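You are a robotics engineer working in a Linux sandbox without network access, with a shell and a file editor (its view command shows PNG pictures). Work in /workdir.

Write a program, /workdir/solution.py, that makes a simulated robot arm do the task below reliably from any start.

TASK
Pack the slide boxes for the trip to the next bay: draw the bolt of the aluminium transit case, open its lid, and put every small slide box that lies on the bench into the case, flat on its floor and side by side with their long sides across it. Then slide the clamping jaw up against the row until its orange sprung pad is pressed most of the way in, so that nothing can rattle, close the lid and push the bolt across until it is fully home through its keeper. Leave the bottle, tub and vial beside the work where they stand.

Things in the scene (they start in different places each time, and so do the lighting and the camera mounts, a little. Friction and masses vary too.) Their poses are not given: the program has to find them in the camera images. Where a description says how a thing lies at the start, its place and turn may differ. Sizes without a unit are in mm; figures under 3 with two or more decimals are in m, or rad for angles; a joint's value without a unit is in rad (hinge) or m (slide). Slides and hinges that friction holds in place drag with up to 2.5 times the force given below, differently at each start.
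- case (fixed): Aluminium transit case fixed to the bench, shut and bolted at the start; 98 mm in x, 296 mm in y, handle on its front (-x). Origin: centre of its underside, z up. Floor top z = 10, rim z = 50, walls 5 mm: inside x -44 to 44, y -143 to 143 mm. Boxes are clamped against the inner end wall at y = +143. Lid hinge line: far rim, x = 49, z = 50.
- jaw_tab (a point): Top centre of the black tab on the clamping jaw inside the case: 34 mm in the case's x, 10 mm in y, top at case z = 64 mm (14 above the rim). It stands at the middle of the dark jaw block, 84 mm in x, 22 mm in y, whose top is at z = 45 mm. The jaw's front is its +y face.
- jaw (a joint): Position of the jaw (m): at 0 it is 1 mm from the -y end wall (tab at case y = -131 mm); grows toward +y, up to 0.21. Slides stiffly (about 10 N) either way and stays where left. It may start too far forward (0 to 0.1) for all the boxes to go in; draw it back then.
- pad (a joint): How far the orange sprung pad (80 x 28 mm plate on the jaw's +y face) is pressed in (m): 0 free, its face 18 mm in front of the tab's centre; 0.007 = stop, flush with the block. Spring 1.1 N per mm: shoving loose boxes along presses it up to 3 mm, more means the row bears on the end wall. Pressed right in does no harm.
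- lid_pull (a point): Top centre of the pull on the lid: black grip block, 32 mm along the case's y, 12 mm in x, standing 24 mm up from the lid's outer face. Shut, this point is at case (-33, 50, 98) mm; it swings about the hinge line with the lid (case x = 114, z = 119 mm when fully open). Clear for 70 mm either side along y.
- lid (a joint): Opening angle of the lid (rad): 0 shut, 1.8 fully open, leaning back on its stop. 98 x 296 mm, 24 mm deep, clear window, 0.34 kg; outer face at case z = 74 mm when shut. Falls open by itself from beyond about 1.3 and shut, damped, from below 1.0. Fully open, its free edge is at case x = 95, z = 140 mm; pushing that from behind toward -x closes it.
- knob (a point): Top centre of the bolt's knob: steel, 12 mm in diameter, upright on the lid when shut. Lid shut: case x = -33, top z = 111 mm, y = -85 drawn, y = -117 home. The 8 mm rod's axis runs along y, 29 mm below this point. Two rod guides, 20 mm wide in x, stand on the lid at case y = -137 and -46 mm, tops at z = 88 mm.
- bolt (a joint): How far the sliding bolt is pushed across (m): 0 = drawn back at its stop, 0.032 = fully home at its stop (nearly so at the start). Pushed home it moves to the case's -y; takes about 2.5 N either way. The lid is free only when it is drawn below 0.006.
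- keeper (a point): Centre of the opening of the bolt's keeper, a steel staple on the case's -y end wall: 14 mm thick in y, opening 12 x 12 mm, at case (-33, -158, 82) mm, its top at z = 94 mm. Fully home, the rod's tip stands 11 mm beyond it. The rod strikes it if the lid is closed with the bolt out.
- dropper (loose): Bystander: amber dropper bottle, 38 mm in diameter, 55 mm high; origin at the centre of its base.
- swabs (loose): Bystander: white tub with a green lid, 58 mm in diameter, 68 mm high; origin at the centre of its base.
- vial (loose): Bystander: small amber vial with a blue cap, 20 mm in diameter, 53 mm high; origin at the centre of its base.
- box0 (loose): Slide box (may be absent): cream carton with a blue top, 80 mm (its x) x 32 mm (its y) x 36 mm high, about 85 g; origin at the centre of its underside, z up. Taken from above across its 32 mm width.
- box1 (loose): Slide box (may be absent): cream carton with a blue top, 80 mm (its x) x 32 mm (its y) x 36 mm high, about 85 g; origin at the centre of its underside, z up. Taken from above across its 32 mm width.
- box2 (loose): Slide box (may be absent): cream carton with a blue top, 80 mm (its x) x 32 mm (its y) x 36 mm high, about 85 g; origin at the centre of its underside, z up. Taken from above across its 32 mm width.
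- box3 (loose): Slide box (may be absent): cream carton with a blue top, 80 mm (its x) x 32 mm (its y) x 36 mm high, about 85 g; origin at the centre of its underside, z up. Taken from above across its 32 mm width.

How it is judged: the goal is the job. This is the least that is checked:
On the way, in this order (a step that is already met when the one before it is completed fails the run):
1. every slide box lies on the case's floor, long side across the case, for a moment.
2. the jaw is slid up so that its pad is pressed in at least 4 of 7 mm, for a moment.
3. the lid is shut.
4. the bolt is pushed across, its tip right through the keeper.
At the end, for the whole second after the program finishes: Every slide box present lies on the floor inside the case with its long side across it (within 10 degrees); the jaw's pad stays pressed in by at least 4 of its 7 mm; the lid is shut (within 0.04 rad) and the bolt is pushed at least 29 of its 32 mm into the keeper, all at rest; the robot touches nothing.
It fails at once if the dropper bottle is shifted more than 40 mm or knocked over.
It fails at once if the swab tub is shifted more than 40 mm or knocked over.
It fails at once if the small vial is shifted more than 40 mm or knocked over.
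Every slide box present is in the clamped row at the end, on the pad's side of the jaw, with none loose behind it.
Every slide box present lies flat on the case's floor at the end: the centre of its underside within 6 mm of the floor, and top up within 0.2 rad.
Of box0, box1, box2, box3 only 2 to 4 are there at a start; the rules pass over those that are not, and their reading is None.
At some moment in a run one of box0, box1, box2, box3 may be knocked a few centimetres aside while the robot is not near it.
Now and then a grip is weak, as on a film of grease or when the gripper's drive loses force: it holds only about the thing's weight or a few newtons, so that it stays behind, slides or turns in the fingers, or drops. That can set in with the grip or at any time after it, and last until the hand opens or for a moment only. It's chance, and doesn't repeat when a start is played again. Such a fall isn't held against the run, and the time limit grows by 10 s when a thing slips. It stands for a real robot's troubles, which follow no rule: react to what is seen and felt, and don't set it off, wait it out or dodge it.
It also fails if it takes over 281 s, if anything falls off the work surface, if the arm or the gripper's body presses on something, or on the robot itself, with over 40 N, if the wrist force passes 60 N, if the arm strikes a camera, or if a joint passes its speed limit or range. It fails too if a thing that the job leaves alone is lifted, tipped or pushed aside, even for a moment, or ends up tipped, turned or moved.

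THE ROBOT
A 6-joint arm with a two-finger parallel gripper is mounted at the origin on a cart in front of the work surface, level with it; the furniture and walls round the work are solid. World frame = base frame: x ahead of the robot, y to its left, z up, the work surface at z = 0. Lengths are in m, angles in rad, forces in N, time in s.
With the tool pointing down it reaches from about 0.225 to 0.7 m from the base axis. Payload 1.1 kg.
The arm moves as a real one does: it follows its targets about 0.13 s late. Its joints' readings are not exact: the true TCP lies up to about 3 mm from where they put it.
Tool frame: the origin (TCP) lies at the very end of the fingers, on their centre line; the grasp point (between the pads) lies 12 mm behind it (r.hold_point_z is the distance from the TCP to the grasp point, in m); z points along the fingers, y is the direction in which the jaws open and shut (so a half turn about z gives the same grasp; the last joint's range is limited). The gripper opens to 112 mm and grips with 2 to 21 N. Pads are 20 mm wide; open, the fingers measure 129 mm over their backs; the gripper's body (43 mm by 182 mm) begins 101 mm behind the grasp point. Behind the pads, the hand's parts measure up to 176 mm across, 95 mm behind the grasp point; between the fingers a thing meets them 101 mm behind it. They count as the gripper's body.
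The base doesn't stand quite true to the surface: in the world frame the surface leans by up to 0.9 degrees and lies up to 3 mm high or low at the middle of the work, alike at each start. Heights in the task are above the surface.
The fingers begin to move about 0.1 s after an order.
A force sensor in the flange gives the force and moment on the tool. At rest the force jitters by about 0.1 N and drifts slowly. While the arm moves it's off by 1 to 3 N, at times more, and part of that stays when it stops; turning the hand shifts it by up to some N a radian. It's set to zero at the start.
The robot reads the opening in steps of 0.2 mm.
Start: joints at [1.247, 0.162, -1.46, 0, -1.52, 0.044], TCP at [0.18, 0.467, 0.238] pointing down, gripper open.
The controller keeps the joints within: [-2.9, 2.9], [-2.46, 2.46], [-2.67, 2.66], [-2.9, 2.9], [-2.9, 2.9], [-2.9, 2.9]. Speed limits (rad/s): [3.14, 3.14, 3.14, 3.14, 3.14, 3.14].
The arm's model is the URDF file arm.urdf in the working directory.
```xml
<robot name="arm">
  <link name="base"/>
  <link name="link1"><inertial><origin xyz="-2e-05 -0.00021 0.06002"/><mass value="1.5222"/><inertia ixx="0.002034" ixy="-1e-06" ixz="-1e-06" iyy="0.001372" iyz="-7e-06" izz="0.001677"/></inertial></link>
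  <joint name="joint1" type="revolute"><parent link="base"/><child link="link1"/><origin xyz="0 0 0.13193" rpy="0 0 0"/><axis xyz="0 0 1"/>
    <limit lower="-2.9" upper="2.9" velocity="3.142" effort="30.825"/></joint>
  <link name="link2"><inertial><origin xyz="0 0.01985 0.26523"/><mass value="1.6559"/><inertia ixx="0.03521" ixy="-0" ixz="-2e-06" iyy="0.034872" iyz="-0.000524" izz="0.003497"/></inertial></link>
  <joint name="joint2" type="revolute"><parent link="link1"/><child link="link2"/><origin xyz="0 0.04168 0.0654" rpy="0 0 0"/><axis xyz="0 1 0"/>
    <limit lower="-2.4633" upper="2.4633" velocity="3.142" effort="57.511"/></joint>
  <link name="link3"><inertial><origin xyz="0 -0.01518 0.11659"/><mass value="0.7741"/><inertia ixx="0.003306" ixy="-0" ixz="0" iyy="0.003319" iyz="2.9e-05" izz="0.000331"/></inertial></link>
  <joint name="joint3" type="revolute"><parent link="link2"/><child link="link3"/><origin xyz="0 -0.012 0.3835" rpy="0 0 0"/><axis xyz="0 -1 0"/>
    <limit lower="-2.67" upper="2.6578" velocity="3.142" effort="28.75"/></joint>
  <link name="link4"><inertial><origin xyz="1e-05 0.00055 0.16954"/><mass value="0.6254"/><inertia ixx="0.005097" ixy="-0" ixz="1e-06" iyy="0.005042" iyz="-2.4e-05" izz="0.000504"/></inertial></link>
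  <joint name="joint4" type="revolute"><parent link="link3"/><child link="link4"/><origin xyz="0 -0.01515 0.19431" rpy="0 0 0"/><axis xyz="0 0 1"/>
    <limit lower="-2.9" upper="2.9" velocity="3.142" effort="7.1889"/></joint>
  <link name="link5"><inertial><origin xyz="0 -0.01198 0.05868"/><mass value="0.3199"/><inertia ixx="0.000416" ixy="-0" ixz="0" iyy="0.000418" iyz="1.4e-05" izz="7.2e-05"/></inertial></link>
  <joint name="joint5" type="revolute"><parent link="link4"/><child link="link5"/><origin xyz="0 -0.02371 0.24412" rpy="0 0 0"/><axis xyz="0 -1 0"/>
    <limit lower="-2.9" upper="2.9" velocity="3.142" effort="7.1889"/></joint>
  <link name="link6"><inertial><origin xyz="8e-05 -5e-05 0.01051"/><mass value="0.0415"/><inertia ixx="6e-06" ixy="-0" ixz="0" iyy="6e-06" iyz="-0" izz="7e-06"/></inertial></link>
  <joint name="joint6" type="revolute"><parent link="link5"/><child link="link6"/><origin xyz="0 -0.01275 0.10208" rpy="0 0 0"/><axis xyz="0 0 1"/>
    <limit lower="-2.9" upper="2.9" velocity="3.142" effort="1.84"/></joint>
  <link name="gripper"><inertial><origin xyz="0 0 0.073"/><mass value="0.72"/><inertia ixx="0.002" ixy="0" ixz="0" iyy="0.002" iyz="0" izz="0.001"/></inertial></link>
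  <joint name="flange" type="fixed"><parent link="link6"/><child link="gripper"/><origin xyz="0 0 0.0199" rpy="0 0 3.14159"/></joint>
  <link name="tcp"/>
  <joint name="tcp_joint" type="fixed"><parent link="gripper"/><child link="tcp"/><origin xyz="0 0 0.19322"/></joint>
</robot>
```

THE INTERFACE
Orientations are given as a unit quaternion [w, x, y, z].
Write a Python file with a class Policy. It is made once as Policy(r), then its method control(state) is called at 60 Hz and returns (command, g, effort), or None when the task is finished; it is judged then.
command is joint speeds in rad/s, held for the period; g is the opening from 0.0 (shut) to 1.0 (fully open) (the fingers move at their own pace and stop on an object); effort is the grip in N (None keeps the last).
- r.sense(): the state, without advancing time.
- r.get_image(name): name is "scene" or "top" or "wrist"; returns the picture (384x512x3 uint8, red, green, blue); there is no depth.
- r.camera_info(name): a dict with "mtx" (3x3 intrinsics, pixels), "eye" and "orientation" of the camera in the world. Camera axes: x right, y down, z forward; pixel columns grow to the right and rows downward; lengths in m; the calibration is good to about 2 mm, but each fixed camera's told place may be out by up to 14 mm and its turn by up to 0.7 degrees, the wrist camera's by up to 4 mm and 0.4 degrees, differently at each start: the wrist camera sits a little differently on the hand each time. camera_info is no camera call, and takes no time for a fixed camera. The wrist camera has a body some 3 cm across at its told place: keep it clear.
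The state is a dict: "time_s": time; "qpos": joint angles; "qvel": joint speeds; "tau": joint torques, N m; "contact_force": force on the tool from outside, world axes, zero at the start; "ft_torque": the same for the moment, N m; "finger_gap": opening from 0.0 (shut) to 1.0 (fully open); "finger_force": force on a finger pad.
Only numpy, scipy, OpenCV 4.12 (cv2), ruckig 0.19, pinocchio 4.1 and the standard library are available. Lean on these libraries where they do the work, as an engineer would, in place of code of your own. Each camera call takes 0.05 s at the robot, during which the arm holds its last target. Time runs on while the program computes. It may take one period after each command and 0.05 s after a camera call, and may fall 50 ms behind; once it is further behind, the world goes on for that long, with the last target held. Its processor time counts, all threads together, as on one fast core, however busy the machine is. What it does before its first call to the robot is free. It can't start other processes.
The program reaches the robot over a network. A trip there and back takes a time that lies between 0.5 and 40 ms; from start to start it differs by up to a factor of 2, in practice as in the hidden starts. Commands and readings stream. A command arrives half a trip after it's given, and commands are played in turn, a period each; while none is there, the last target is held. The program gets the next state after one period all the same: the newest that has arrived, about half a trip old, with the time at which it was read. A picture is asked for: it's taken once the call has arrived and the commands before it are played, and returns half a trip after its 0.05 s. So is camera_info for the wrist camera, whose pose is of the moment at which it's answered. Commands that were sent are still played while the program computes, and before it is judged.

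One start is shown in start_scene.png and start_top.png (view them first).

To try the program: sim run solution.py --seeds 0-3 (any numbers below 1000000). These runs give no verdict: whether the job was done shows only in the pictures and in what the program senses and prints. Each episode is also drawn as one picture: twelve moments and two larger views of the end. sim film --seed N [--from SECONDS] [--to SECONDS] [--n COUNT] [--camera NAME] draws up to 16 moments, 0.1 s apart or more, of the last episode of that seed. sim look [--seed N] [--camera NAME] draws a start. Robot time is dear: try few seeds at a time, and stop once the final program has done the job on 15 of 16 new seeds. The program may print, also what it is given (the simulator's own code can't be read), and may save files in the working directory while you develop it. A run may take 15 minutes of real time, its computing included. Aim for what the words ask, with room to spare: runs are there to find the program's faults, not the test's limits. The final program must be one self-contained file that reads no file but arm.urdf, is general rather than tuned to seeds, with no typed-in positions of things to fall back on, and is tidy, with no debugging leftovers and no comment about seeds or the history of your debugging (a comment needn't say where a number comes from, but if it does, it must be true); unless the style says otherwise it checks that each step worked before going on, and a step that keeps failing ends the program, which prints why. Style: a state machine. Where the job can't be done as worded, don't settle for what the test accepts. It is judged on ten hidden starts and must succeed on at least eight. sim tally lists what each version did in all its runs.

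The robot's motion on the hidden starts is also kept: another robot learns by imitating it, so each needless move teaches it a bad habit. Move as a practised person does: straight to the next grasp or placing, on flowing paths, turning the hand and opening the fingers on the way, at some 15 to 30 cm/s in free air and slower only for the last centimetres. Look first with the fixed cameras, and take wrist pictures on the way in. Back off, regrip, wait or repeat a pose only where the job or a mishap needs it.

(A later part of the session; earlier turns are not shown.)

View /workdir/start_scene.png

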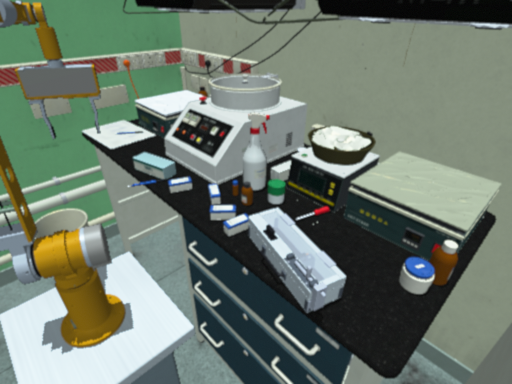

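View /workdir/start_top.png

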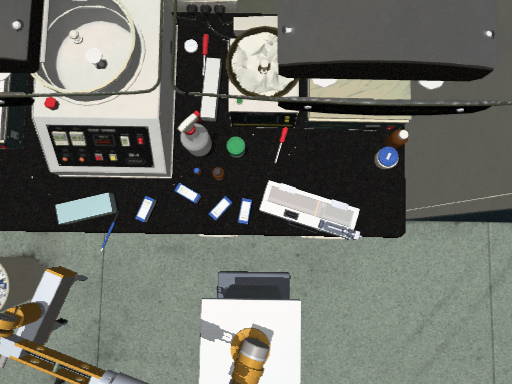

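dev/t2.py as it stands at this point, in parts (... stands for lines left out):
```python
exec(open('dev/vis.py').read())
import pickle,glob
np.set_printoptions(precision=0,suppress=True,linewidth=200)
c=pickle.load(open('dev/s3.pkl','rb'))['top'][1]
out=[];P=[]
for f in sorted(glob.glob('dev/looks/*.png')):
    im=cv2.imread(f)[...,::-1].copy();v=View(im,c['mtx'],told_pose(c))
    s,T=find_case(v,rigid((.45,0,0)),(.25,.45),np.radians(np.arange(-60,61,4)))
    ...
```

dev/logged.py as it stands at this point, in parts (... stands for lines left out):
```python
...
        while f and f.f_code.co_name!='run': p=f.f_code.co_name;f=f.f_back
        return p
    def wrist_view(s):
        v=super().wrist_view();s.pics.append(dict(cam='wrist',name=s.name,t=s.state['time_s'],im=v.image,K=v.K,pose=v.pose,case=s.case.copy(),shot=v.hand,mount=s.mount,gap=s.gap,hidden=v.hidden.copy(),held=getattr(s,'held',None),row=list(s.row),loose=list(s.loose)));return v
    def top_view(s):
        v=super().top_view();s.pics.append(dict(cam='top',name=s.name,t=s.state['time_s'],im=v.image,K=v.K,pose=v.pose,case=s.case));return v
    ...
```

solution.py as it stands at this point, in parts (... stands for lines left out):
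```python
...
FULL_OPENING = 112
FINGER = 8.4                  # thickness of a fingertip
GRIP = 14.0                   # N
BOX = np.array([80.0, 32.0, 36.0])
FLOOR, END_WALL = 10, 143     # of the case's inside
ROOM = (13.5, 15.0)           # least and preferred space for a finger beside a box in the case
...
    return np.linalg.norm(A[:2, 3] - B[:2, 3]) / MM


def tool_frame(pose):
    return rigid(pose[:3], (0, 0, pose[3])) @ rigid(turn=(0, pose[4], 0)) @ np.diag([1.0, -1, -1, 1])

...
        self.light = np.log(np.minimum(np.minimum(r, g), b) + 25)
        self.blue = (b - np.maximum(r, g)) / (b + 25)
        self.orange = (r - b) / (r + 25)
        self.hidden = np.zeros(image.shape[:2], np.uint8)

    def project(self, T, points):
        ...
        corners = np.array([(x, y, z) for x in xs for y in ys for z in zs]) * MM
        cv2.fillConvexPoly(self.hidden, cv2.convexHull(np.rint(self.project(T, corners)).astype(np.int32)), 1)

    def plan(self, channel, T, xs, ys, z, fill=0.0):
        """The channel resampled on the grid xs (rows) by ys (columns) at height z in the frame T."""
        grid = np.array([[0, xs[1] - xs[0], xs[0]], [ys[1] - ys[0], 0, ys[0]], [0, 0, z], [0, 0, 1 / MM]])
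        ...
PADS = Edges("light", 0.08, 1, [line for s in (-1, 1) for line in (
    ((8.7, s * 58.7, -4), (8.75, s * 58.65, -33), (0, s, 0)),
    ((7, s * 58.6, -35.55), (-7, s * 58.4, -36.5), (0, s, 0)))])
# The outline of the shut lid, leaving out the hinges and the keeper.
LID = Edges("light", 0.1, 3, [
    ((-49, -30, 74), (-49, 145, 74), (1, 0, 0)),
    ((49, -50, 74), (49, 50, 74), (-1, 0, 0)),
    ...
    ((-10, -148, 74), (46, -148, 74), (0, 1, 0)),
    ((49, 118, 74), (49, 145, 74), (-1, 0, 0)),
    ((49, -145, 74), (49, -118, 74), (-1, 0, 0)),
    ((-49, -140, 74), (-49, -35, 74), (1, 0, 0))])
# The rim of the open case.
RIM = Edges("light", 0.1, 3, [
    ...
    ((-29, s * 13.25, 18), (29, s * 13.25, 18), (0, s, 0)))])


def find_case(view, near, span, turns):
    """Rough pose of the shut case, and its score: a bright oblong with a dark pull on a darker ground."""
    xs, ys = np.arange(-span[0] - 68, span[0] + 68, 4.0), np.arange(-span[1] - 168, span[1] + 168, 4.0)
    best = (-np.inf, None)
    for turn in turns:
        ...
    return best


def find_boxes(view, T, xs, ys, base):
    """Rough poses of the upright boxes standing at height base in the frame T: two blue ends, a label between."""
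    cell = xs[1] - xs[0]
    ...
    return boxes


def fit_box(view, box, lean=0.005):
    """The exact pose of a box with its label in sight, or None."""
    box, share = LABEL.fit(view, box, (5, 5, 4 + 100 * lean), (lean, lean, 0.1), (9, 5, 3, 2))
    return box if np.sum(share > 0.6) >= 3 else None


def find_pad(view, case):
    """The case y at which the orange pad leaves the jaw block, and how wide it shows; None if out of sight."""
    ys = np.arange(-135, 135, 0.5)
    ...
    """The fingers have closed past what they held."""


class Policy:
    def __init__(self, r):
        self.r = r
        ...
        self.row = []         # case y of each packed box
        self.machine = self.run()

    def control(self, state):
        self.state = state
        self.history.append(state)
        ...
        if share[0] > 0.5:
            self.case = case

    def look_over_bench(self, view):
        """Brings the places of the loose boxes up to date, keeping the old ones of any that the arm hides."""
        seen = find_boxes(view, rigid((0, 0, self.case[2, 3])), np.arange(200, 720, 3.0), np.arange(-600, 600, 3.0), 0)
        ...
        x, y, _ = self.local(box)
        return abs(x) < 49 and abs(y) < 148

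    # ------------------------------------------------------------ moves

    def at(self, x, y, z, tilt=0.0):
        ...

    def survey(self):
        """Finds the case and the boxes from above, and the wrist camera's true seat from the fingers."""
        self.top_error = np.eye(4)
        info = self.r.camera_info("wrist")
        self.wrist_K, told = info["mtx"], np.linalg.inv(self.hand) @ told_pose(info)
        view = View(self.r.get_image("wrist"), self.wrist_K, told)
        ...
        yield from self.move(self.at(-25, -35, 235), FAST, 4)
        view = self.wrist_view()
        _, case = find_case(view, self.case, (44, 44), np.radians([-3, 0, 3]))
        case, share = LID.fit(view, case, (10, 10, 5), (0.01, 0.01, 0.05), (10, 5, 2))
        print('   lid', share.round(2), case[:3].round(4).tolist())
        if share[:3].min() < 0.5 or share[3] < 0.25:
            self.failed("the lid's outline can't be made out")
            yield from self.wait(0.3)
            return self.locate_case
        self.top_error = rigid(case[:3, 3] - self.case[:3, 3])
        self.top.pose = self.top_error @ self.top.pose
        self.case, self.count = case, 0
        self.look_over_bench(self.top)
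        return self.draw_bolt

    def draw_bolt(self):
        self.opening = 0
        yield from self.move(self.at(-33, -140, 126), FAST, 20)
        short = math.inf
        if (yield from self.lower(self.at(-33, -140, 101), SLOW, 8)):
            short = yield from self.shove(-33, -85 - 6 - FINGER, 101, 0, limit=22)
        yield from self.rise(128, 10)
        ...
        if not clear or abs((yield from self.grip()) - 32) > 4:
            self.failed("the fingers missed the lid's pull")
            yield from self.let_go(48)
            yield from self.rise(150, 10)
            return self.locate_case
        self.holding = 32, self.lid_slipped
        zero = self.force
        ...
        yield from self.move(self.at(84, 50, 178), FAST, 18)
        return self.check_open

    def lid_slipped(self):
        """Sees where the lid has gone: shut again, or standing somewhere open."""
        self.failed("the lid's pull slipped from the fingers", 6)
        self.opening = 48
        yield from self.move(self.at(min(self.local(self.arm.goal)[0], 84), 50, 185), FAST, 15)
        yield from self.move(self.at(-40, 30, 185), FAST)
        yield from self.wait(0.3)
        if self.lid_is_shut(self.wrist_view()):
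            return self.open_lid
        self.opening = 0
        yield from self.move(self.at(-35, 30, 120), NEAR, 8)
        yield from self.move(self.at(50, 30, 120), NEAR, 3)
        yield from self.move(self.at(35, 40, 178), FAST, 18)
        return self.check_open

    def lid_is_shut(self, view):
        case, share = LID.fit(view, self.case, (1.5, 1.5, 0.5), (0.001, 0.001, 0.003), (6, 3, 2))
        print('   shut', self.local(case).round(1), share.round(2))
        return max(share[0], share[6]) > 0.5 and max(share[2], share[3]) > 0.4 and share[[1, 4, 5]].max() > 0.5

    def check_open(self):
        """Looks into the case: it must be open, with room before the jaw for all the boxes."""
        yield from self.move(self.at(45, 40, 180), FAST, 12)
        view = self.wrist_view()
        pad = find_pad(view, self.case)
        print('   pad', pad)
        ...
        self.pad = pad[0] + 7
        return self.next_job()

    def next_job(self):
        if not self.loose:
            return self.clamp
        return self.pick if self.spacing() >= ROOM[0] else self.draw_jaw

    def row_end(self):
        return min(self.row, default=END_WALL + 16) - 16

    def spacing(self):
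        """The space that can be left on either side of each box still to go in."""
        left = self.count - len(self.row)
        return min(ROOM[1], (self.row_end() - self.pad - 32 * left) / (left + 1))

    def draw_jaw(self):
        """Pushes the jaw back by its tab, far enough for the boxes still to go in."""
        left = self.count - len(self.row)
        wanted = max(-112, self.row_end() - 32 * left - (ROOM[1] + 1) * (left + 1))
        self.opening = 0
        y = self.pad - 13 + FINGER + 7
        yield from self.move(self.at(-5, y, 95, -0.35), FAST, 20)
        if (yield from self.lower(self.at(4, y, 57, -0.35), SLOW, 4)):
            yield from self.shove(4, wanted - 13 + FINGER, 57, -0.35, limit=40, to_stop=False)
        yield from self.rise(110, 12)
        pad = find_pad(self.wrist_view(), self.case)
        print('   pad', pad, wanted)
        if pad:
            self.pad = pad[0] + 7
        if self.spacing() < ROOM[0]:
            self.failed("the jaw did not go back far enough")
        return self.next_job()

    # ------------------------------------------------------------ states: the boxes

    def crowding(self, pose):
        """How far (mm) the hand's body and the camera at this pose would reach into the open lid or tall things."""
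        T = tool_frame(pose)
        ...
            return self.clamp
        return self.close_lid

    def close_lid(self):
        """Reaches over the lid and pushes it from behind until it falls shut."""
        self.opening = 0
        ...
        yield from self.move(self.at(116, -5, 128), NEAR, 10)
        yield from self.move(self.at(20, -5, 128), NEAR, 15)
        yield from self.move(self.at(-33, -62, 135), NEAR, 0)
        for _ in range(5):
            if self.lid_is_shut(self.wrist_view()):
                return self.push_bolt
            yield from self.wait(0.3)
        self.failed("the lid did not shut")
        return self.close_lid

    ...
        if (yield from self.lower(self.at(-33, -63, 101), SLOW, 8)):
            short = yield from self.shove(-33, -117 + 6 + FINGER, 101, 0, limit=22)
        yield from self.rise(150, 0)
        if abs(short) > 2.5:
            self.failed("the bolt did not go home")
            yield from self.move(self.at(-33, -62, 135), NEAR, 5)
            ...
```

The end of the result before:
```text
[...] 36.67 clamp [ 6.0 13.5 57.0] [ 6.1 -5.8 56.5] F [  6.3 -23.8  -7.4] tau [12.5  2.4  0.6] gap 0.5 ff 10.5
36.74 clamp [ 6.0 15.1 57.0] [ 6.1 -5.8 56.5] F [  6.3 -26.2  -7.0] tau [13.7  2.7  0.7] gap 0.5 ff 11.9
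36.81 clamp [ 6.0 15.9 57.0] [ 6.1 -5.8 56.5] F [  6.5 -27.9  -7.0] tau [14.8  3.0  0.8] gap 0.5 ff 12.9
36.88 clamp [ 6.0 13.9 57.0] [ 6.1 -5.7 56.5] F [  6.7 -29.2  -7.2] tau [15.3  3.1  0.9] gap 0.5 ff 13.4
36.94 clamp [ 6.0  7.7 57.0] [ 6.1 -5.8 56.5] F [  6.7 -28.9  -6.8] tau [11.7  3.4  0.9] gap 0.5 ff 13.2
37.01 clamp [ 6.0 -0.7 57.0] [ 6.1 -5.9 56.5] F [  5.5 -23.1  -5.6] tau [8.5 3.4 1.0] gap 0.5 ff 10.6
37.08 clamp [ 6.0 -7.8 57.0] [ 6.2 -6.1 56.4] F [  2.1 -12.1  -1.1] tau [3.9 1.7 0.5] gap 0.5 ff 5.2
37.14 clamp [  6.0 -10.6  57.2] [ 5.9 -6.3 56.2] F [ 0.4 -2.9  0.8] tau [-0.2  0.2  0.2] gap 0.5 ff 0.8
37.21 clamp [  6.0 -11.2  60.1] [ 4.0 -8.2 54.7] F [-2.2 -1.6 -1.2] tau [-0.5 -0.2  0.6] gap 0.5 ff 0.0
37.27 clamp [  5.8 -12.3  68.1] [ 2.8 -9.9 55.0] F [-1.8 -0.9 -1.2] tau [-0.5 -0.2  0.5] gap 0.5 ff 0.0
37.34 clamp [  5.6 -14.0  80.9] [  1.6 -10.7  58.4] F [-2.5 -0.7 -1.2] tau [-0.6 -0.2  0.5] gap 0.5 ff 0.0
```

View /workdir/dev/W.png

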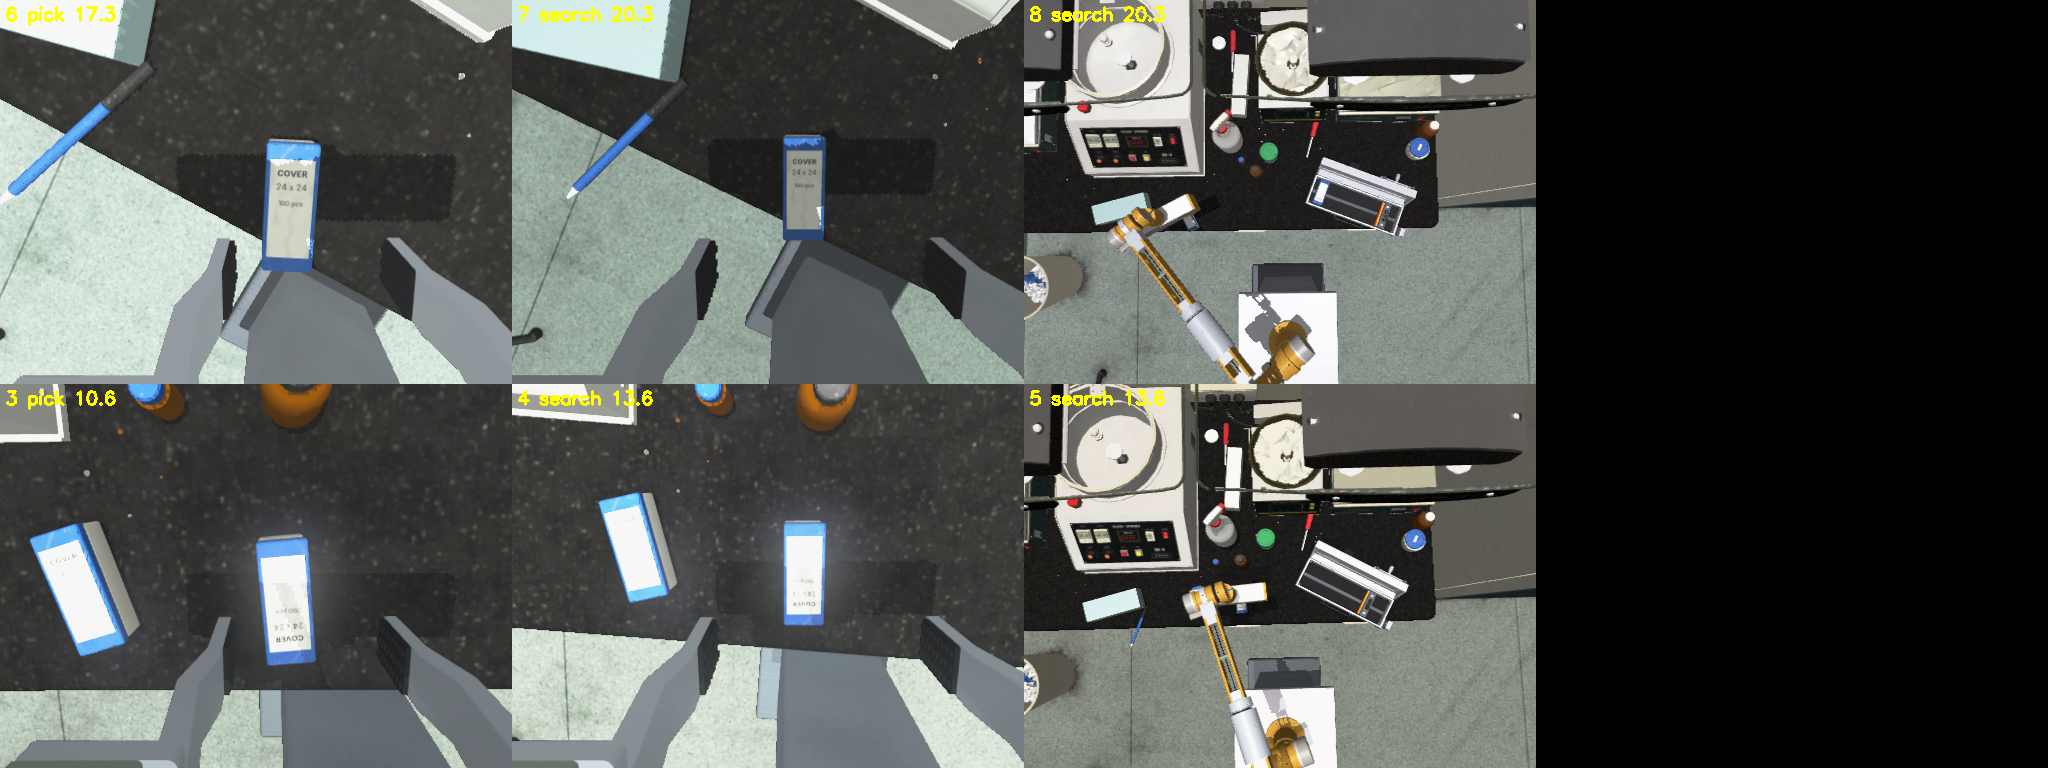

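```bash
cd /workdir; cat > dev/edit1.py <<'E'
s=open('solution.py').read()
def between(a,b,new):
    global s
    i=s.index(a);j=s.index(b,i) if b else len(s);s=s[:i]+new+s[j:]
def rep(a,b):
    global s
    assert s.count(a)==1,(a,s.count(a));s=s.replace(a,b)
rep('''BOX = np.array([80.0, 32.0, 36.0])''','''BOX = np.array([79.5, 31.6, 36.0])''')
rep('''TRIES = 4
''','''TURN_TILT = 0.62              # the hand leans this far each way to turn a tipped box over
TRIES = 4
''')
rep('''def tool_frame(pose):''','''def extent(box, direction):
    """Half the size of a box along a direction in the world."""
    return np.abs(direction @ box[:3, :3]) @ BOX / 2


def upright(box):
    return box[2, 2] > 0.72


def tool_frame(pose):''')
rep('''        self.hidden = np.zeros''','''        self.hidden = np.zeros''')
rep('''    def plan(self, channel,''','''    def coloured(self, points):
        """The share of these world points that have something strongly coloured before or behind them."""
        uv = self.project(np.eye(4), points)[None].astype(np.float32)
        rgb = cv2.remap(self.image, uv, None, cv2.INTER_NEAREST)[0].astype(float)
        return np.mean(np.ptp(rgb, axis=1) > 0.35 * (rgb.max(1) + 25))

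    def plan(self, channel,''')
rep('''    ((-49, -140, 74), (-49, -35, 74), (1, 0, 0))])''','''    ((-49, -140, 74), (-49, -35, 74), (1, 0, 0)),
    ((-10, -148, 74), (46, -148, 74), (0, -1, 0))])''')
rep('''leaving out the hinges and the keeper.
''','''leaving out the hinges and the keeper. The keeper's end is listed both
# ways round: in shadow it is darker than the floor behind it.
''')
s=s.replace('30.35','30.2').replace('13.25','13.2')
rep('''

def find_case(''','''
# How a box can lie: its turn from upright, and the spots on and round its upper face that are blue, pale and dark.
Rest = collections.namedtuple("Rest", "turn blue pale dark")
UPRIGHT = Rest((0, 0, 0), [(x, y) for x in (-35, 35) for y in (-9, 9)],
               [(x, y) for x in (-22, 0, 22) for y in (-8, 8)], [])
TIPPED = (
    Rest((-np.pi / 2, 0, 0), [(x, 15) for x in (-35, -12, 12, 35)],
         [(x, y) for x in (-35, 0, 35) for y in (-13, 5)], []),
    Rest((np.pi, 0, 0), [], [(x, y) for x in (-36, 0, 36) for y in (-12, 12)],
         [(-52, 0), (52, 0), (-25, -28), (25, -28), (-25, 28), (25, 28)]),
    Rest((0, np.pi / 2, 0), [(15, -11), (15, 11)], [(x, y) for x in (-13, 5) for y in (-11, 11)],
         [(-5, -32), (-5, 32), (-36, 0)]))


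def find_case(''')
between('def find_boxes(','def fit_box(','''def find_boxes(view, T, xs, ys, base, rest=UPRIGHT):
    """Rough poses, best first, of the boxes that lie in this way at height base in the frame T."""
    lying = rigid(turn=rest.turn)
    half = extent(lying, np.array([0, 0, 1]))
    cell = xs[1] - xs[0]
    margin = int(55 / cell) + 1

    def plan(channel):
        return np.pad(cv2.blur(view.plan(channel, T, xs, ys, base + 2 * half), (3, 3)), margin)

    def at(values, angle, x, y):
        i = margin + round((x * math.cos(angle) - y * math.sin(angle)) / cell)
        j = margin + round((x * math.sin(angle) + y * math.cos(angle)) / cell)
        return values[i:i + len(xs), j:j + len(ys)]

    bright = np.float32(0.4) * (view.light > 4.45)
    blue, pale = plan(view.blue * (view.hidden == 0)), plan((bright - view.blue) * (view.hidden == 0))
    dark = plan(0.4 - bright)
    best, turn = np.zeros((2, len(xs), len(ys)), np.float32)
    for angle in np.arange(0, 2 * np.pi if rest.blue and rest is not UPRIGHT else np.pi, np.pi / 24):
        spots = [at(values, angle, *spot) for values, spots in zip((blue, pale, dark), rest[1:]) for spot in spots]
        score = np.minimum.reduce(spots)
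        score = np.where(score > 0.1, 0.6 * score + 0.4 * sum(spots) / len(spots), 0)
        turn[score > best] = angle
        best = np.maximum(best, score)
    boxes = []
    while best.max() > 0.2:
        i, j = np.unravel_index(best.argmax(), best.shape)
        boxes.append(shifted(T, xs[i], ys[j], base + half) @ rigid(turn=(0, 0, turn[i, j])) @ lying)
        cv2.circle(best, (int(j), int(i)), int(26 / cell), 0, -1)
    return boxes


''')
rep('''def find_pad(view, case):''','''def fit_leaning_box(view, box):
    """The same for a box that may rest on something, at a slant."""
    fits = [LABEL.fit(view, box @ rigid(turn=turn), (6, 6, 25), (0.2, 0.2, 0.1), (9, 5, 3, 2))
            for turn in ((0, 0, 0), (0.4, 0, 0), (-0.4, 0, 0), (0, 0.4, 0), (0, -0.4, 0))]
    box, share = max(fits, key=lambda fit: fit[1].sum())
    return box if np.sum(share > 0.6) >= 3 else None


def map_tall_things(view, case):
    """Distance (mm) to the nearest bulky thing on the bench other than the case, on the grid MAP_X by MAP_Y."""
    view.hide(case, (-55, 55), (-170, 155), (0, 74))
    plan = view.plan(np.uint8((view.light > 4.5) & (view.hidden == 0)), np.eye(4), MAP_X, MAP_Y, 60)
    view.hidden[:] = 0
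    bulky = cv2.morphologyEx(plan, cv2.MORPH_OPEN, cv2.getStructuringElement(cv2.MORPH_ELLIPSE, (17, 17)))
    _, part = cv2.connectedComponents(bulky)
    floor = np.unique(part[np.hypot(MAP_X[:, None], MAP_Y) < 250])
    return 4 * cv2.distanceTransform(np.uint8((part == 0) | np.isin(part, floor)), cv2.DIST_L2, 3)


def find_pad(view, case):''')
rep('''# How a box can lie''','''MAP_X, MAP_Y = np.arange(0, 900, 4.0), np.arange(-700, 700, 4.0)

# How a box can lie''')
between('class Policy:','    def control(','''# A way to take a box. release is None if it can go straight into the case, else the tilt to set it down with.
Grasp = collections.namedtuple("Grasp", "pose width opening release")


class Policy:
    def __init__(self, r):
        self.r = r
        self.arm = Arm()
        self.opening = FULL_OPENING
        self.force = np.zeros(3)
        self.history = collections.deque(maxlen=10)
        self.failures = collections.Counter()
        self.top_error = np.eye(4)
        self.case = None
        self.pad = None       # case y of the pad's face when it is free
        self.count = 0
        self.packed = []      # poses of the boxes that lie properly in the case
        self.loose = []       # poses of the others, as far as they are known
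        self.homes = []       # where the boxes lay at first: free places to set one down
        self.spot = None      # where to look for a box that has gone astray
        self.grasp = None
        self.held = None      # pose of the held box in the tool frame
        self.holding = None   # (width held, state to go to if it slips)
        self.machine = self.run()

''')
between('    def look_over_bench(','    # ------------------------------------------------------------ moves','''    def bench_boxes(self, view):
        seen = find_boxes(view, rigid((0, 0, self.case[2, 3])), np.arange(200, 720, 3.0), np.arange(-600, 600, 3.0), 0)
        return [box for box in seen if not self.in_case(box)]

    def in_case(self, box):
        x, y, _ = self.local(box)
        return abs(x) < 49 and abs(y) < 148

    def take_stock(self, seen):
        """Merges the boxes just seen with those known, and sorts them into packed and loose."""
        def novelty(old):
            return min((np.linalg.norm((old - box)[:3, 3]) / MM for box in seen), default=math.inf)

        self.count = max(self.count, len(seen))
        unseen = [old for old in self.packed + self.loose if novelty(old) > 20]
        unseen.sort(key=lambda old: (self.in_case(old), novelty(old)), reverse=True)
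        boxes = seen + unseen[:self.count - len(seen)]
        self.packed, self.loose = [], []
        for box in sorted(boxes, key=lambda box: -self.local(box)[1]):
            left = self.count - len(self.packed) - 1
            room = self.front(box) - PAD_BACK >= left * (BOX[1] + ROOM[0]) + ROOM[0]
            (self.packed if self.lies_well(box) and room else self.loose).append(box)

    def lies_well(self, box):
        """Whether a box is flat on the case's floor, across it, and before the jaw."""
        _, y, z = self.local(box)
        skew = abs(wrap(heading(box) - heading(self.case), np.pi))
        return self.in_case(box) and y > self.pad and z < FLOOR + 18 + 6 and box[2, 2] > 0.97 and skew < 0.16

    def front(self, box):
        """The case y of a box's side towards the jaw."""
        return self.local(box)[1] - extent(box, self.case[:3, 1])

''')
rep('''ROOM = (''','''PAD_BACK = -111               # case y of the pad's face with the jaw nearly at its back stop
ROOM = (''')
rep('''        self.top_error = np.eye(4)
        info = self.r.camera_info("wrist")''','''        info = self.r.camera_info("wrist")''')
rep('''        if share[:3].min() < 0.5 or share[3] < 0.25:''','''        if share[:3].min() < 0.5:''')
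rep('''(10, 10, 5), (0.01, 0.01, 0.05)''','''(10, 10, 4), (0.007, 0.007, 0.05)''')
between('''        self.top_error = rigid(case''','''    def draw_bolt''','''        self.top_error = rigid(case[:3, 3] - self.case[:3, 3])
        self.top.pose = self.top_error @ self.top.pose
        self.case = case
        self.clearance = map_tall_things(self.top, case)
        self.homes = self.bench_boxes(self.top)
        if not self.homes:
            raise GiveUp("no slide box is in sight")
        self.take_stock(self.homes)
        return self.draw_bolt

''')
rep('''            yield from self.rise(150, 10)
            return self.locate_case''','''            yield from self.rise(150, 10)
            return self.lid_slipped''')
between('''    def lid_slipped''','''    def check_open''','''    def lid_slipped(self):
        """Sees where the lid has gone: shut again, to be taken anew, or part open, to be pushed the rest of the way."""
        self.failed("the lid did not come open", 6)
        self.opening = 48
        x = self.local(self.arm.goal)[0]
        height = 140 if x < 15 else 170
        yield from self.move(self.at(min(x, 84), 50, height), FAST, 12)
        yield from self.move(self.at(-40, 50, height, -0.1), FAST)
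        for _ in range(3):
            yield from self.wait(0.3)
            if self.lid_is_shut(self.wrist_view()):
                return self.open_lid
        self.opening = 0
        yield from self.move(self.at(-35, 50, 120), NEAR, 8)
        yield from self.move(self.at(50, 50, 120), NEAR, 3)
        yield from self.move(self.at(45, 45, 178), FAST, 18)
        return self.check_open

    def lid_is_shut(self, view):
        case, share = LID.fit(view, self.case, (1.5, 1.5, 0.5), (0.001, 0.001, 0.003), (6, 3, 2))
        print('   shut', self.local(case).round(1), share.round(2))
        return abs(self.local(case)[0]) < 3.5 and share[[0, 6]].max() > 0.3 and share[[1, 4, 5]].max() > 0.6

''')
between('''    def next_job''','''    # ------------------------------------------------------------ states: the boxes''','''    def next_job(self):
        if len(self.packed) == self.count:
            return self.clamp
        if not self.loose:
            return self.search
        return self.pick if self.spacing() >= ROOM[0] else self.draw_jaw

    def row_end(self):
        return min(map(self.front, self.packed), default=END_WALL)

    def spacing(self):
        """The space that can be left on either side of each box still to go in."""
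        left = self.count - len(self.packed)
        return min(ROOM[1], (self.row_end() - self.pad - BOX[1] * left) / (left + 1))

    def draw_jaw(self):
        """Pushes the jaw back by its tab, far enough for the boxes still to go in."""
        left = self.count - len(self.packed)
        wanted = max(PAD_BACK - 2, self.row_end() - BOX[1] * left - (ROOM[1] + 1) * (left + 1))
        self.opening = 0
        y = self.pad - 13 + FINGER + 8
        yield from self.travel(self.at(-5, y, 95, -0.35), 20)
        if (yield from self.lower(self.at(4, y, 57, -0.35), SLOW, 5)):
            yield from self.shove(4, wanted - 13 + FINGER, 57, -0.35, limit=40, to_stop=False)
        yield from self.rise(110, 10)
        pad = find_pad(self.wrist_view(), self.case)
        print('   pad', pad, wanted)
        if pad:
            self.pad = pad[0] + 7
        if self.spacing() < ROOM[0]:
            self.failed("the jaw did not go back far enough")
        return self.next_job()

''')
between('''    # ------------------------------------------------------------ states: the boxes''','''    def close_lid''','''    # ------------------------------------------------------------ choosing a grasp

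    def obstacles(self):
        """The open lid, the walls, the jaw and the known boxes, each as a frame and half sizes."""
        lid = shifted(shifted(self.case, 49, 0, 50) @ rigid(turn=(0, 1.8, 0)), -49, 0, 30)
        jaw = shifted(self.case, 0, self.pad - 14.5, 25)
        return [(lid, (49, 148, 30)), (jaw, (42, 14.5, 25)),
                *((shifted(self.case, x, 0, 25), (2.5, 148, 25)) for x in (-46.5, 46.5)),
                *((shifted(self.case, 0, y, 25), (49, 2.5, 25)) for y in (-145.5, 145.5)),
                *((box, BOX / 2) for box in self.packed + self.loose)]

    def crowding(self, pose, opening, view=None):
        """How far (mm) the fingers, the hand's body and the camera at this pose would reach into other things."""
        T = tool_frame(pose)
        fingers = [(x, side * (opening / 2 + y), z) for x in (-9, -4.5, 0, 4.5, 9) for side in (-1, 1)
                   for y in (0, FINGER / 2, FINGER) for z in (0, -18, -36)]
        body = [(x, y, -107) for x in (-22, 22) for y in np.linspace(-91, 91, 9)]
        points = apply(T, np.vstack([fingers, body, self.mount[:3, 3] / MM]) * MM)
        margin = np.r_[np.full(len(fingers), 1.0), np.full(len(body), 7.0), 24.0]
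        depth = sum(max(0, np.max(np.min(half - np.abs(apply(np.linalg.inv(frame), points)) / MM, 1) + margin))
                    for frame, half in self.obstacles())
        i, j = (np.searchsorted(grid[:-1], points[len(fingers):, k] / MM) for k, grid in enumerate((MAP_X, MAP_Y)))
        depth += max(0, np.max(margin[len(fingers):] + 5 - self.clearance[i, j]))
        if view is not None:
            tips = points[:len(fingers):3]
            depth += 20 * view.coloured(np.c_[tips[:, :2], np.full(len(tips), self.case[2, 3] + 48 * MM)])
        return depth

    def yaws_along(self, direction, place):
        """The hand's yaws, within the last joint's range at place, that have the fingers close along direction."""
        bearing = math.atan2(place[1], place[0])
        yaw = bearing + wrap(math.atan2(-direction[0], direction[1]) - bearing, np.pi)
        return [y for y in (yaw, yaw - np.pi, yaw + np.pi) if abs(y - bearing) < 2.4]

    def grasps(self, box):
        """The ways to take a box from above, each with a cost for being roundabout."""
        up = np.argmax(np.abs(box[2, :3]))
        for axis in {0, 1, 2} - {up}:
            for yaw in self.yaws_along(box[:3, axis], box[:3, 3]):
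                ahead = np.array([math.cos(yaw), math.sin(yaw), 0])
                lean = math.atan2(box[:3, 2] @ ahead, box[2, 2])
                if upright(box) and axis == 1:
                    ways = [(0, lean + tilt, None) for tilt in (0, -0.2, -0.4)]
                else:
                    ways = [(5, tilt, tilt) for tilt in (0, -0.3)]
                    if not upright(box) and axis == (1 if up == 0 else 0):
                        ways.append((0, math.copysign(TURN_TILT, lean), -math.copysign(TURN_TILT, lean)))
                for cost, tilt, release in ways:
                    for along in (0, -16, 16) if extent(box, ahead) > 30 else (0,):
                        for spare in (13, 6):
                            pose = np.r_[box[:3, 3] + along * MM * ahead, yaw, tilt]
                            pose[:3] += (7 if release is None else 4) * MM * tool_frame(pose)[:3, 2]
                            yield (cost + abs(along) / 25 + (13 - spare) / 20,
                                   Grasp(pose, BOX[axis], BOX[axis] + spare, release))

    def choose_grasp(self, box, like, view=None):
        """The plainest grasp that has room, with the hand turned least from the pose like."""
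        options = [(cost + abs(g.pose[3] - like[3]) + 2 * abs(g.pose[4] - like[4]), g) for cost, g in self.grasps(box)]
        best = (math.inf, None)
        for cost, grasp in sorted(options, key=lambda option: option[0]):
            if cost >= best[0]:
                break
            cost += 0.6 * self.crowding(grasp.pose, grasp.opening, view)
            if cost < best[0]:
                best = cost, grasp
        print('   grasp', round(best[0], 2), best[1].pose.round(3), best[1][1:], round(self.crowding(best[1].pose, best[1].opening, view), 1))
        return best[1]

    # ------------------------------------------------------------ states: the boxes

    def pick(self):
        """Takes the nearest loose box, with a last look at it on the way down."""
        self.loose.sort(key=lambda box: (not self.in_case(box), abs(self.local(box)[1])))
        self.spot = box = self.loose.pop(0)
        grasp = self.choose_grasp(box, self.at(0, 0, 0))
        self.opening = min(grasp.width + 30, FULL_OPENING)
        yield from self.travel(raised(grasp.pose, 95), 22)
        if box[2, 2] > 0.99 and not self.in_case(box):
            self.arm.start(raised(grasp.pose, 60), SLOW)
            yield from self.wait(0.25)
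            view = self.wrist_view()
            grid = np.arange(-100, 100, 2.0)
            near = [b for b in find_boxes(view, box, grid, grid, -18)
                    if not self.in_case(b) and all(apart(b, other) > 15 for other in self.loose)]
            box = fit_box(view, min(near, key=lambda b: apart(b, self.spot))) if near else None
            if box is None:
                self.failed("a box is not where it was last seen", 6)
                return self.search
            print('   box', box[:3, 3].round(4), ((box - self.spot)[:3, 3] / MM).round(1))
            self.spot, grasp = box, self.choose_grasp(box, grasp.pose, view)
        change = grasp.pose - self.arm.goal
        if np.linalg.norm(change[:2]) > 15 * MM or np.abs(change[3:]).max() > 0.2:
            yield from self.move(raised(grasp.pose, 70), FAST, 5)
        self.grasp, self.opening = grasp, grasp.opening
        yield from self.move(raised(grasp.pose, 50), NEAR, 4)
        return self.take

    def take(self):
        """Comes down round the box, grips it and lifts it; takes hold anew if the grip is felt to be weak."""
        grasp, box = self.grasp, self.spot
        clear = yield from self.lower(grasp.pose, NEAR, 14)
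        if not clear or abs((yield from self.grip()) - grasp.width) > 3:
            self.failed("the fingers missed a box", 6)
            yield from self.let_go(grasp.opening)
            return self.search
        self.held = np.linalg.inv(self.hand) @ box
        self.held[1, 3] = 0
        if grasp.release is None:
            top = self.held[:3, 2]
            self.held[:3, :3] = rigid(turn=(0, math.atan2(-top[0], -top[2]), 0))[:3, :3] @ np.diag([1, -1, -1])
        self.holding = grasp.width, self.box_slipped
        lift = self.arm.start(raised(grasp.pose, max(40, CARRY + 18 - self.local(box)[2])), FAST)
        while lift.left > 28:
            yield from self.tick()
            if max(self.history[k]["finger_force"] for k in (-1, -2)) < GRIP / 2:
                self.arm.halt()
                self.failed("the grip on a box is weak", 8)
                yield from self.lower(grasp.pose, NEAR, math.inf)
                yield from self.wait(0.15)
                yield from self.let_go(grasp.opening)
                yield from self.wait(0.15)
                return self.take
        return self.place if grasp.release is None else self.set_down

    def placing(self, y, height):
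        """The hand pose that has the held box level and across the case at y, its underside at this height."""
        return tool_pose(shifted(self.case, 0, y, height + 18) @ np.linalg.inv(self.held))

    def measure_held(self, view):
        """Updates where the box sits in the fingers; False if its label can't be made out."""
        expected = view.hand @ self.held
        box, share = LABEL.fit(view, expected, (3, 1, 3), (0.003, 0.005, 0.01), (8, 4, 2))
        if np.sum(share > 0.7) < 3:
            fits = [LABEL.fit(view, shifted(expected, z=-slid) @ rigid(turn=(0, turn, 0)),
                              (5, 1, 8), (0.003, 0.15, 0.01), (14, 8, 4, 2))
                    for slid in (3, 18) for turn in (0, -0.3, 0.3, -0.6, 0.6)]
            box, share = max(fits, key=lambda fit: fit[1].sum())
        print('   held', ((np.linalg.inv(expected) @ box)[:3, 3] / MM).round(1), Rotation.from_matrix(expected[:3, :3].T @ box[:3, :3]).as_rotvec().round(3), share.round(2))
        if np.sum(share > 0.7) < 3:
            return False
        self.held = np.linalg.inv(view.hand) @ box
        return True

    def place(self):
        """Lowers the box to the floor next to the row, after a look at it and the rim together."""
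        y = self.row_end() - self.spacing() - BOX[1] / 2
        yield from self.travel(self.placing(y, CARRY), 12)
        self.arm.start(self.placing(y, 68), SLOW)
        yield from self.wait(0.2)
        view = self.wrist_view()
        if not self.measure_held(view) or not -0.7 < self.placing(y, 0)[4] < 0.2:
            self.failed("a box has turned in the fingers")
            level = self.placing(y, 0)[4]
            self.grasp = self.grasp._replace(release=np.clip(level, -TURN_TILT, TURN_TILT))
            yield from self.rise(130, 10)
            return self.set_down
        view.hide(view.hand @ self.held, (-41, 41), (-17, 17), (-18, 18))
        self.refit_case(view)
        turned = abs(self.placing(y, 0)[4] - self.arm.goal[4]) > 0.08
        yield from self.move(self.placing(y, 60), NEAR if turned else SLOW, 0 if turned else 5)
        down = yield from self.lower(self.placing(y, FLOOR - 2), SLOW, 5)
        if not down and self.local(self.hand @ self.held)[2] - 18 > FLOOR + 5:
            self.failed("a box met something on its way into the case")
            yield from self.move(self.placing(y, CARRY), NEAR, 5)
            return self.place
        yield from self.let_go(BOX[1] + 6)
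        self.packed.append(shifted(self.case, 0, y, FLOOR + 18))
        if self.loose:
            self.take_stock(self.bench_boxes(self.top_view()))
        yield from self.rise(100, 35)
        return self.next_job()

    def set_down(self):
        """Puts a box that can't go in as it is held on a free place on the bench, turning it if it is tipped."""
        options = []
        for home in self.homes:
            if all(apart(home, box) > 60 for box in self.loose):
                for yaw in self.yaws_along(home[:3, 0 if self.grasp.width > 50 else 1], home[:3, 3]):
                    pose = np.r_[0, 0, 0, yaw, self.grasp.release]
                    box = tool_frame(pose) @ self.held
                    pose[:3] = home[:3, 3] - box[:3, 3] + [0, 0, (extent(box, np.array([0, 0, 1])) - 18) * MM]
                    way = pose - self.arm.goal
                    cost = self.crowding(pose, self.grasp.opening) + 5 * np.linalg.norm(way[:3]) + abs(way[3])
                    options.append((cost, pose, home))
        if not options:
            raise GiveUp("there is no free place to set a box down")
        _, pose, self.spot = min(options, key=lambda option: option[0])
        yield from self.travel(raised(pose, 95), 10)
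        yield from self.lower(raised(pose, -3), SLOW, 4, limit=4)
        yield from self.let_go(self.grasp.opening)
        yield from self.wait(0.2)
        self.failures["set down"] += 1
        if self.failures["set down"] > 6:
            raise GiveUp("a box can't be brought upright")
        return self.search

    def box_slipped(self):
        self.failed("a box slipped from the fingers", 7)
        self.spot = tool_frame(self.arm.goal) @ self.held
        return self.search

    def boxes_near(self, view, spot):
        """The boxes in a wrist picture round a spot: those with their labels up, and a tipped one if any is missing."""
        T = shifted(self.case, *self.local(spot)[:2], 0)
        grid = np.arange(-170, 170, 2.0)
        seen = []
        for base in (FLOOR / 2, 42, -25):
            for rough in find_boxes(view, T, grid, grid, base):
                box = fit_leaning_box(view, rough)
                if box is not None and box[2, 2] > 0.985:
                    box = fit_box(view, rigid(box[:3, 3], (0, 0, heading(box))))
                if box is not None and all(np.linalg.norm((box - other)[:3, 3]) > 20 * MM for other in seen):
                    seen.append(box)
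        self.take_stock(seen)
        for box in self.packed + self.loose:
            view.hide(box, (-40, 40), (-16, 16), (-18, 18))
        for rest in TIPPED:
            if len(self.packed + self.loose) < self.count:
                found = [box for base in (0, FLOOR, 46) for box in find_boxes(view, T, grid, grid, base, rest)
                         if self.in_case(box) == (base > 0)]
                self.loose += found[:1]
        print('   stock', [self.local(b).round(0) for b in self.packed], [(self.local(b).round(0), b[2, :3].round(2), round(heading(b), 2)) for b in self.loose])

    def search(self):
        """Looks for the box that is unaccounted for: from above where it was lost, then wider."""
        yield from self.rise(110, 20)
        self.opening = 90
        x, y, _ = self.local(self.spot)
        pose = self.at(min(x, -10) if abs(y) < 220 else x, y, 0)
        if abs(y) > 220:
            pose[3] = self.arm.goal[3]
        for view_from in (raised(pose, 135), raised(pose, 220), self.at(-30, 60, 220), self.at(-60, 260, 220)):
            yield from self.travel(view_from, 0)
            yield from self.wait(0.15)
            self.boxes_near(self.wrist_view(), tool_frame(view_from))
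            if len(self.packed + self.loose) < self.count:
                self.take_stock(self.bench_boxes(self.top_view()))
            if len(self.packed + self.loose) == self.count:
                return self.next_job()
        self.failed("a box can't be found", 2)
        return self.search

    # ------------------------------------------------------------ states: closing the case

    def check_row(self, view):
        """Whether each packed box is seen to lie well; one that isn't is struck off, to be looked for."""
        for i, expected in enumerate(self.packed):
            box = fit_box(view, expected)
            print('   row', None if box is None else (self.local(box).round(1), round(wrap(heading(box) - heading(self.case), np.pi), 3)))
            if box is None or not self.lies_well(box):
                self.failed("a box does not lie well in the case")
                self.spot = self.packed.pop(i)
                return False
        return True

    def clamp(self):
        """Pushes the jaw up by its tab until the pad is pressed right in."""
        self.opening = 0
        behind = 23 + FINGER + 7
        yield from self.move(self.at(-15, max(self.pad - behind, -60), 125, -0.28), FAST, 25)
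        view = self.wrist_view()
        if not self.check_row(view):
            return self.search
        pad = find_pad(view, self.case)
        print('   pad', pad, self.pad - 7)
        if pad:
            self.pad = pad[0] + 7
        yield from self.move(self.at(0, self.pad - behind, 85, -0.28), FAST, 12)
        face = END_WALL - BOX[1] * self.count
        if not (yield from self.lower(self.at(6, self.pad - behind, 57, -0.28), SLOW, 5)):
            self.failed("the fingers did not get behind the jaw's tab")
            yield from self.rise(100, 15)
            return self.clamp
        short = yield from self.shove(6, face - 16 - FINGER, 57, -0.45, limit=44)
        yield from self.move(self.at(5, face - 32 - short, 130, -0.1), FAST, 12)
        view = self.wrist_view()
        pad = find_pad(view, self.case)
        print('   pad', pad)
        self.pad = pad[0] + 7 if pad else face + 7 - max(short, 0)
        self.packed = [shifted(self.case, 0, END_WALL - BOX[1] * (i + 0.5), FLOOR + 18) for i in range(self.count)]
        if not self.check_row(view):
            return self.search
        if not -6 < short < 4 or (pad and pad[1] > 2.5):
            self.failed("the pad is not pressed in")
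            return self.clamp
        return self.close_lid

''')
rep('''        for _ in range(5):
            if self.lid_is_shut(self.wrist_view()):
                return self.push_bolt
            yield from self.wait(0.3)
''','''        for _ in range(6):
            yield from self.wait(0.2)
            if self.lid_is_shut(self.wrist_view()):
                return self.push_bolt
''')
rep('''                yield from self.lower(grasp.pose, NEAR, math.inf)
                yield from self.wait(0.15)
''','''                yield from self.move(grasp.pose, NEAR)
''')
rep('''        if abs(short) > 2.5:''','''        if not -4 < short < 2.5:''')
open('solution.py','w').write(s)
E
python3 dev/edit1.py; sed -i 's/row=list(s.row)/packed=list(s.packed),pad=s.pad,count=s.count,spot=s.spot/' dev/logged.py
sed -i 's/T2,sh=.*//' /dev/null
cat > dev/t2.py <<'E'
exec(open('solution.py').read())
import pickle,glob,time
c=pickle.load(open('dev/s3.pkl','rb'))['top'][1]
N=[];O=[]
for f in sorted(glob.glob('dev/looks/*.png')):
    im=cv2.imread(f)[...,::-1].copy();v=View(im,c['mtx'],told_pose(c))
    s,T=find_case(v,rigid((.45,0,0)),(250,450),np.radians(np.arange(-72,73,4)))
    t=time.time();B=find_boxes(v,np.eye(4),np.arange(200,720,3.),np.arange(-600,600,3.),0);t=time.time()-t
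    N.append(len(B));m=map_tall_things(v,T);O.append(np.clip(m*4,0,255).astype(np.uint8)[::-1,::-1])
print(N,t)
print([2,2,4,3,2,3,2,2,2,4,4,3,4,4,4,4,4,3,2,2,2,3,3,3,3,3,4,2,3,3,2,4,4,3,4,2,2,3,3,3,4,4,4,3,3,4,4,4,4,4,4,2,2,2,3,3,4,3,3,2])
cv2.imwrite('dev/W.png',np.vstack([np.hstack(O[i:i+4]) for i in range(0,12,4)]))
E
python3 dev/t2.py
```

View /workdir/dev/W.png

```text
[2, 2, 4, 3, 2, 3, 2, 2, 2, 4, 4, 3, 4, 4, 4, 4, 4, 3, 2, 2, 2, 3, 3, 3, 3, 3, 4, 2, 3, 3, 2, 4, 4, 3, 4, 2, 2, 3, 3, 3, 4, 4, 4, 3, 3, 4, 4, 4, 4, 4, 4, 2, 2, 2, 3, 3, 4, 3, 3, 2] 0.012149810791015625
[2, 2, 4, 3, 2, 3, 2, 2, 2, 4, 4, 3, 4, 4, 4, 4, 4, 3, 2, 2, 2, 3, 3, 3, 3, 3, 4, 2, 3, 3, 2, 4, 4, 3, 4, 2, 2, 3, 3, 3, 4, 4, 4, 3, 3, 4, 4, 4, 4, 4, 4, 2, 2, 2, 3, 3, 4, 3, 3, 2]
sed: couldn't edit /dev/null: not a regular file
```

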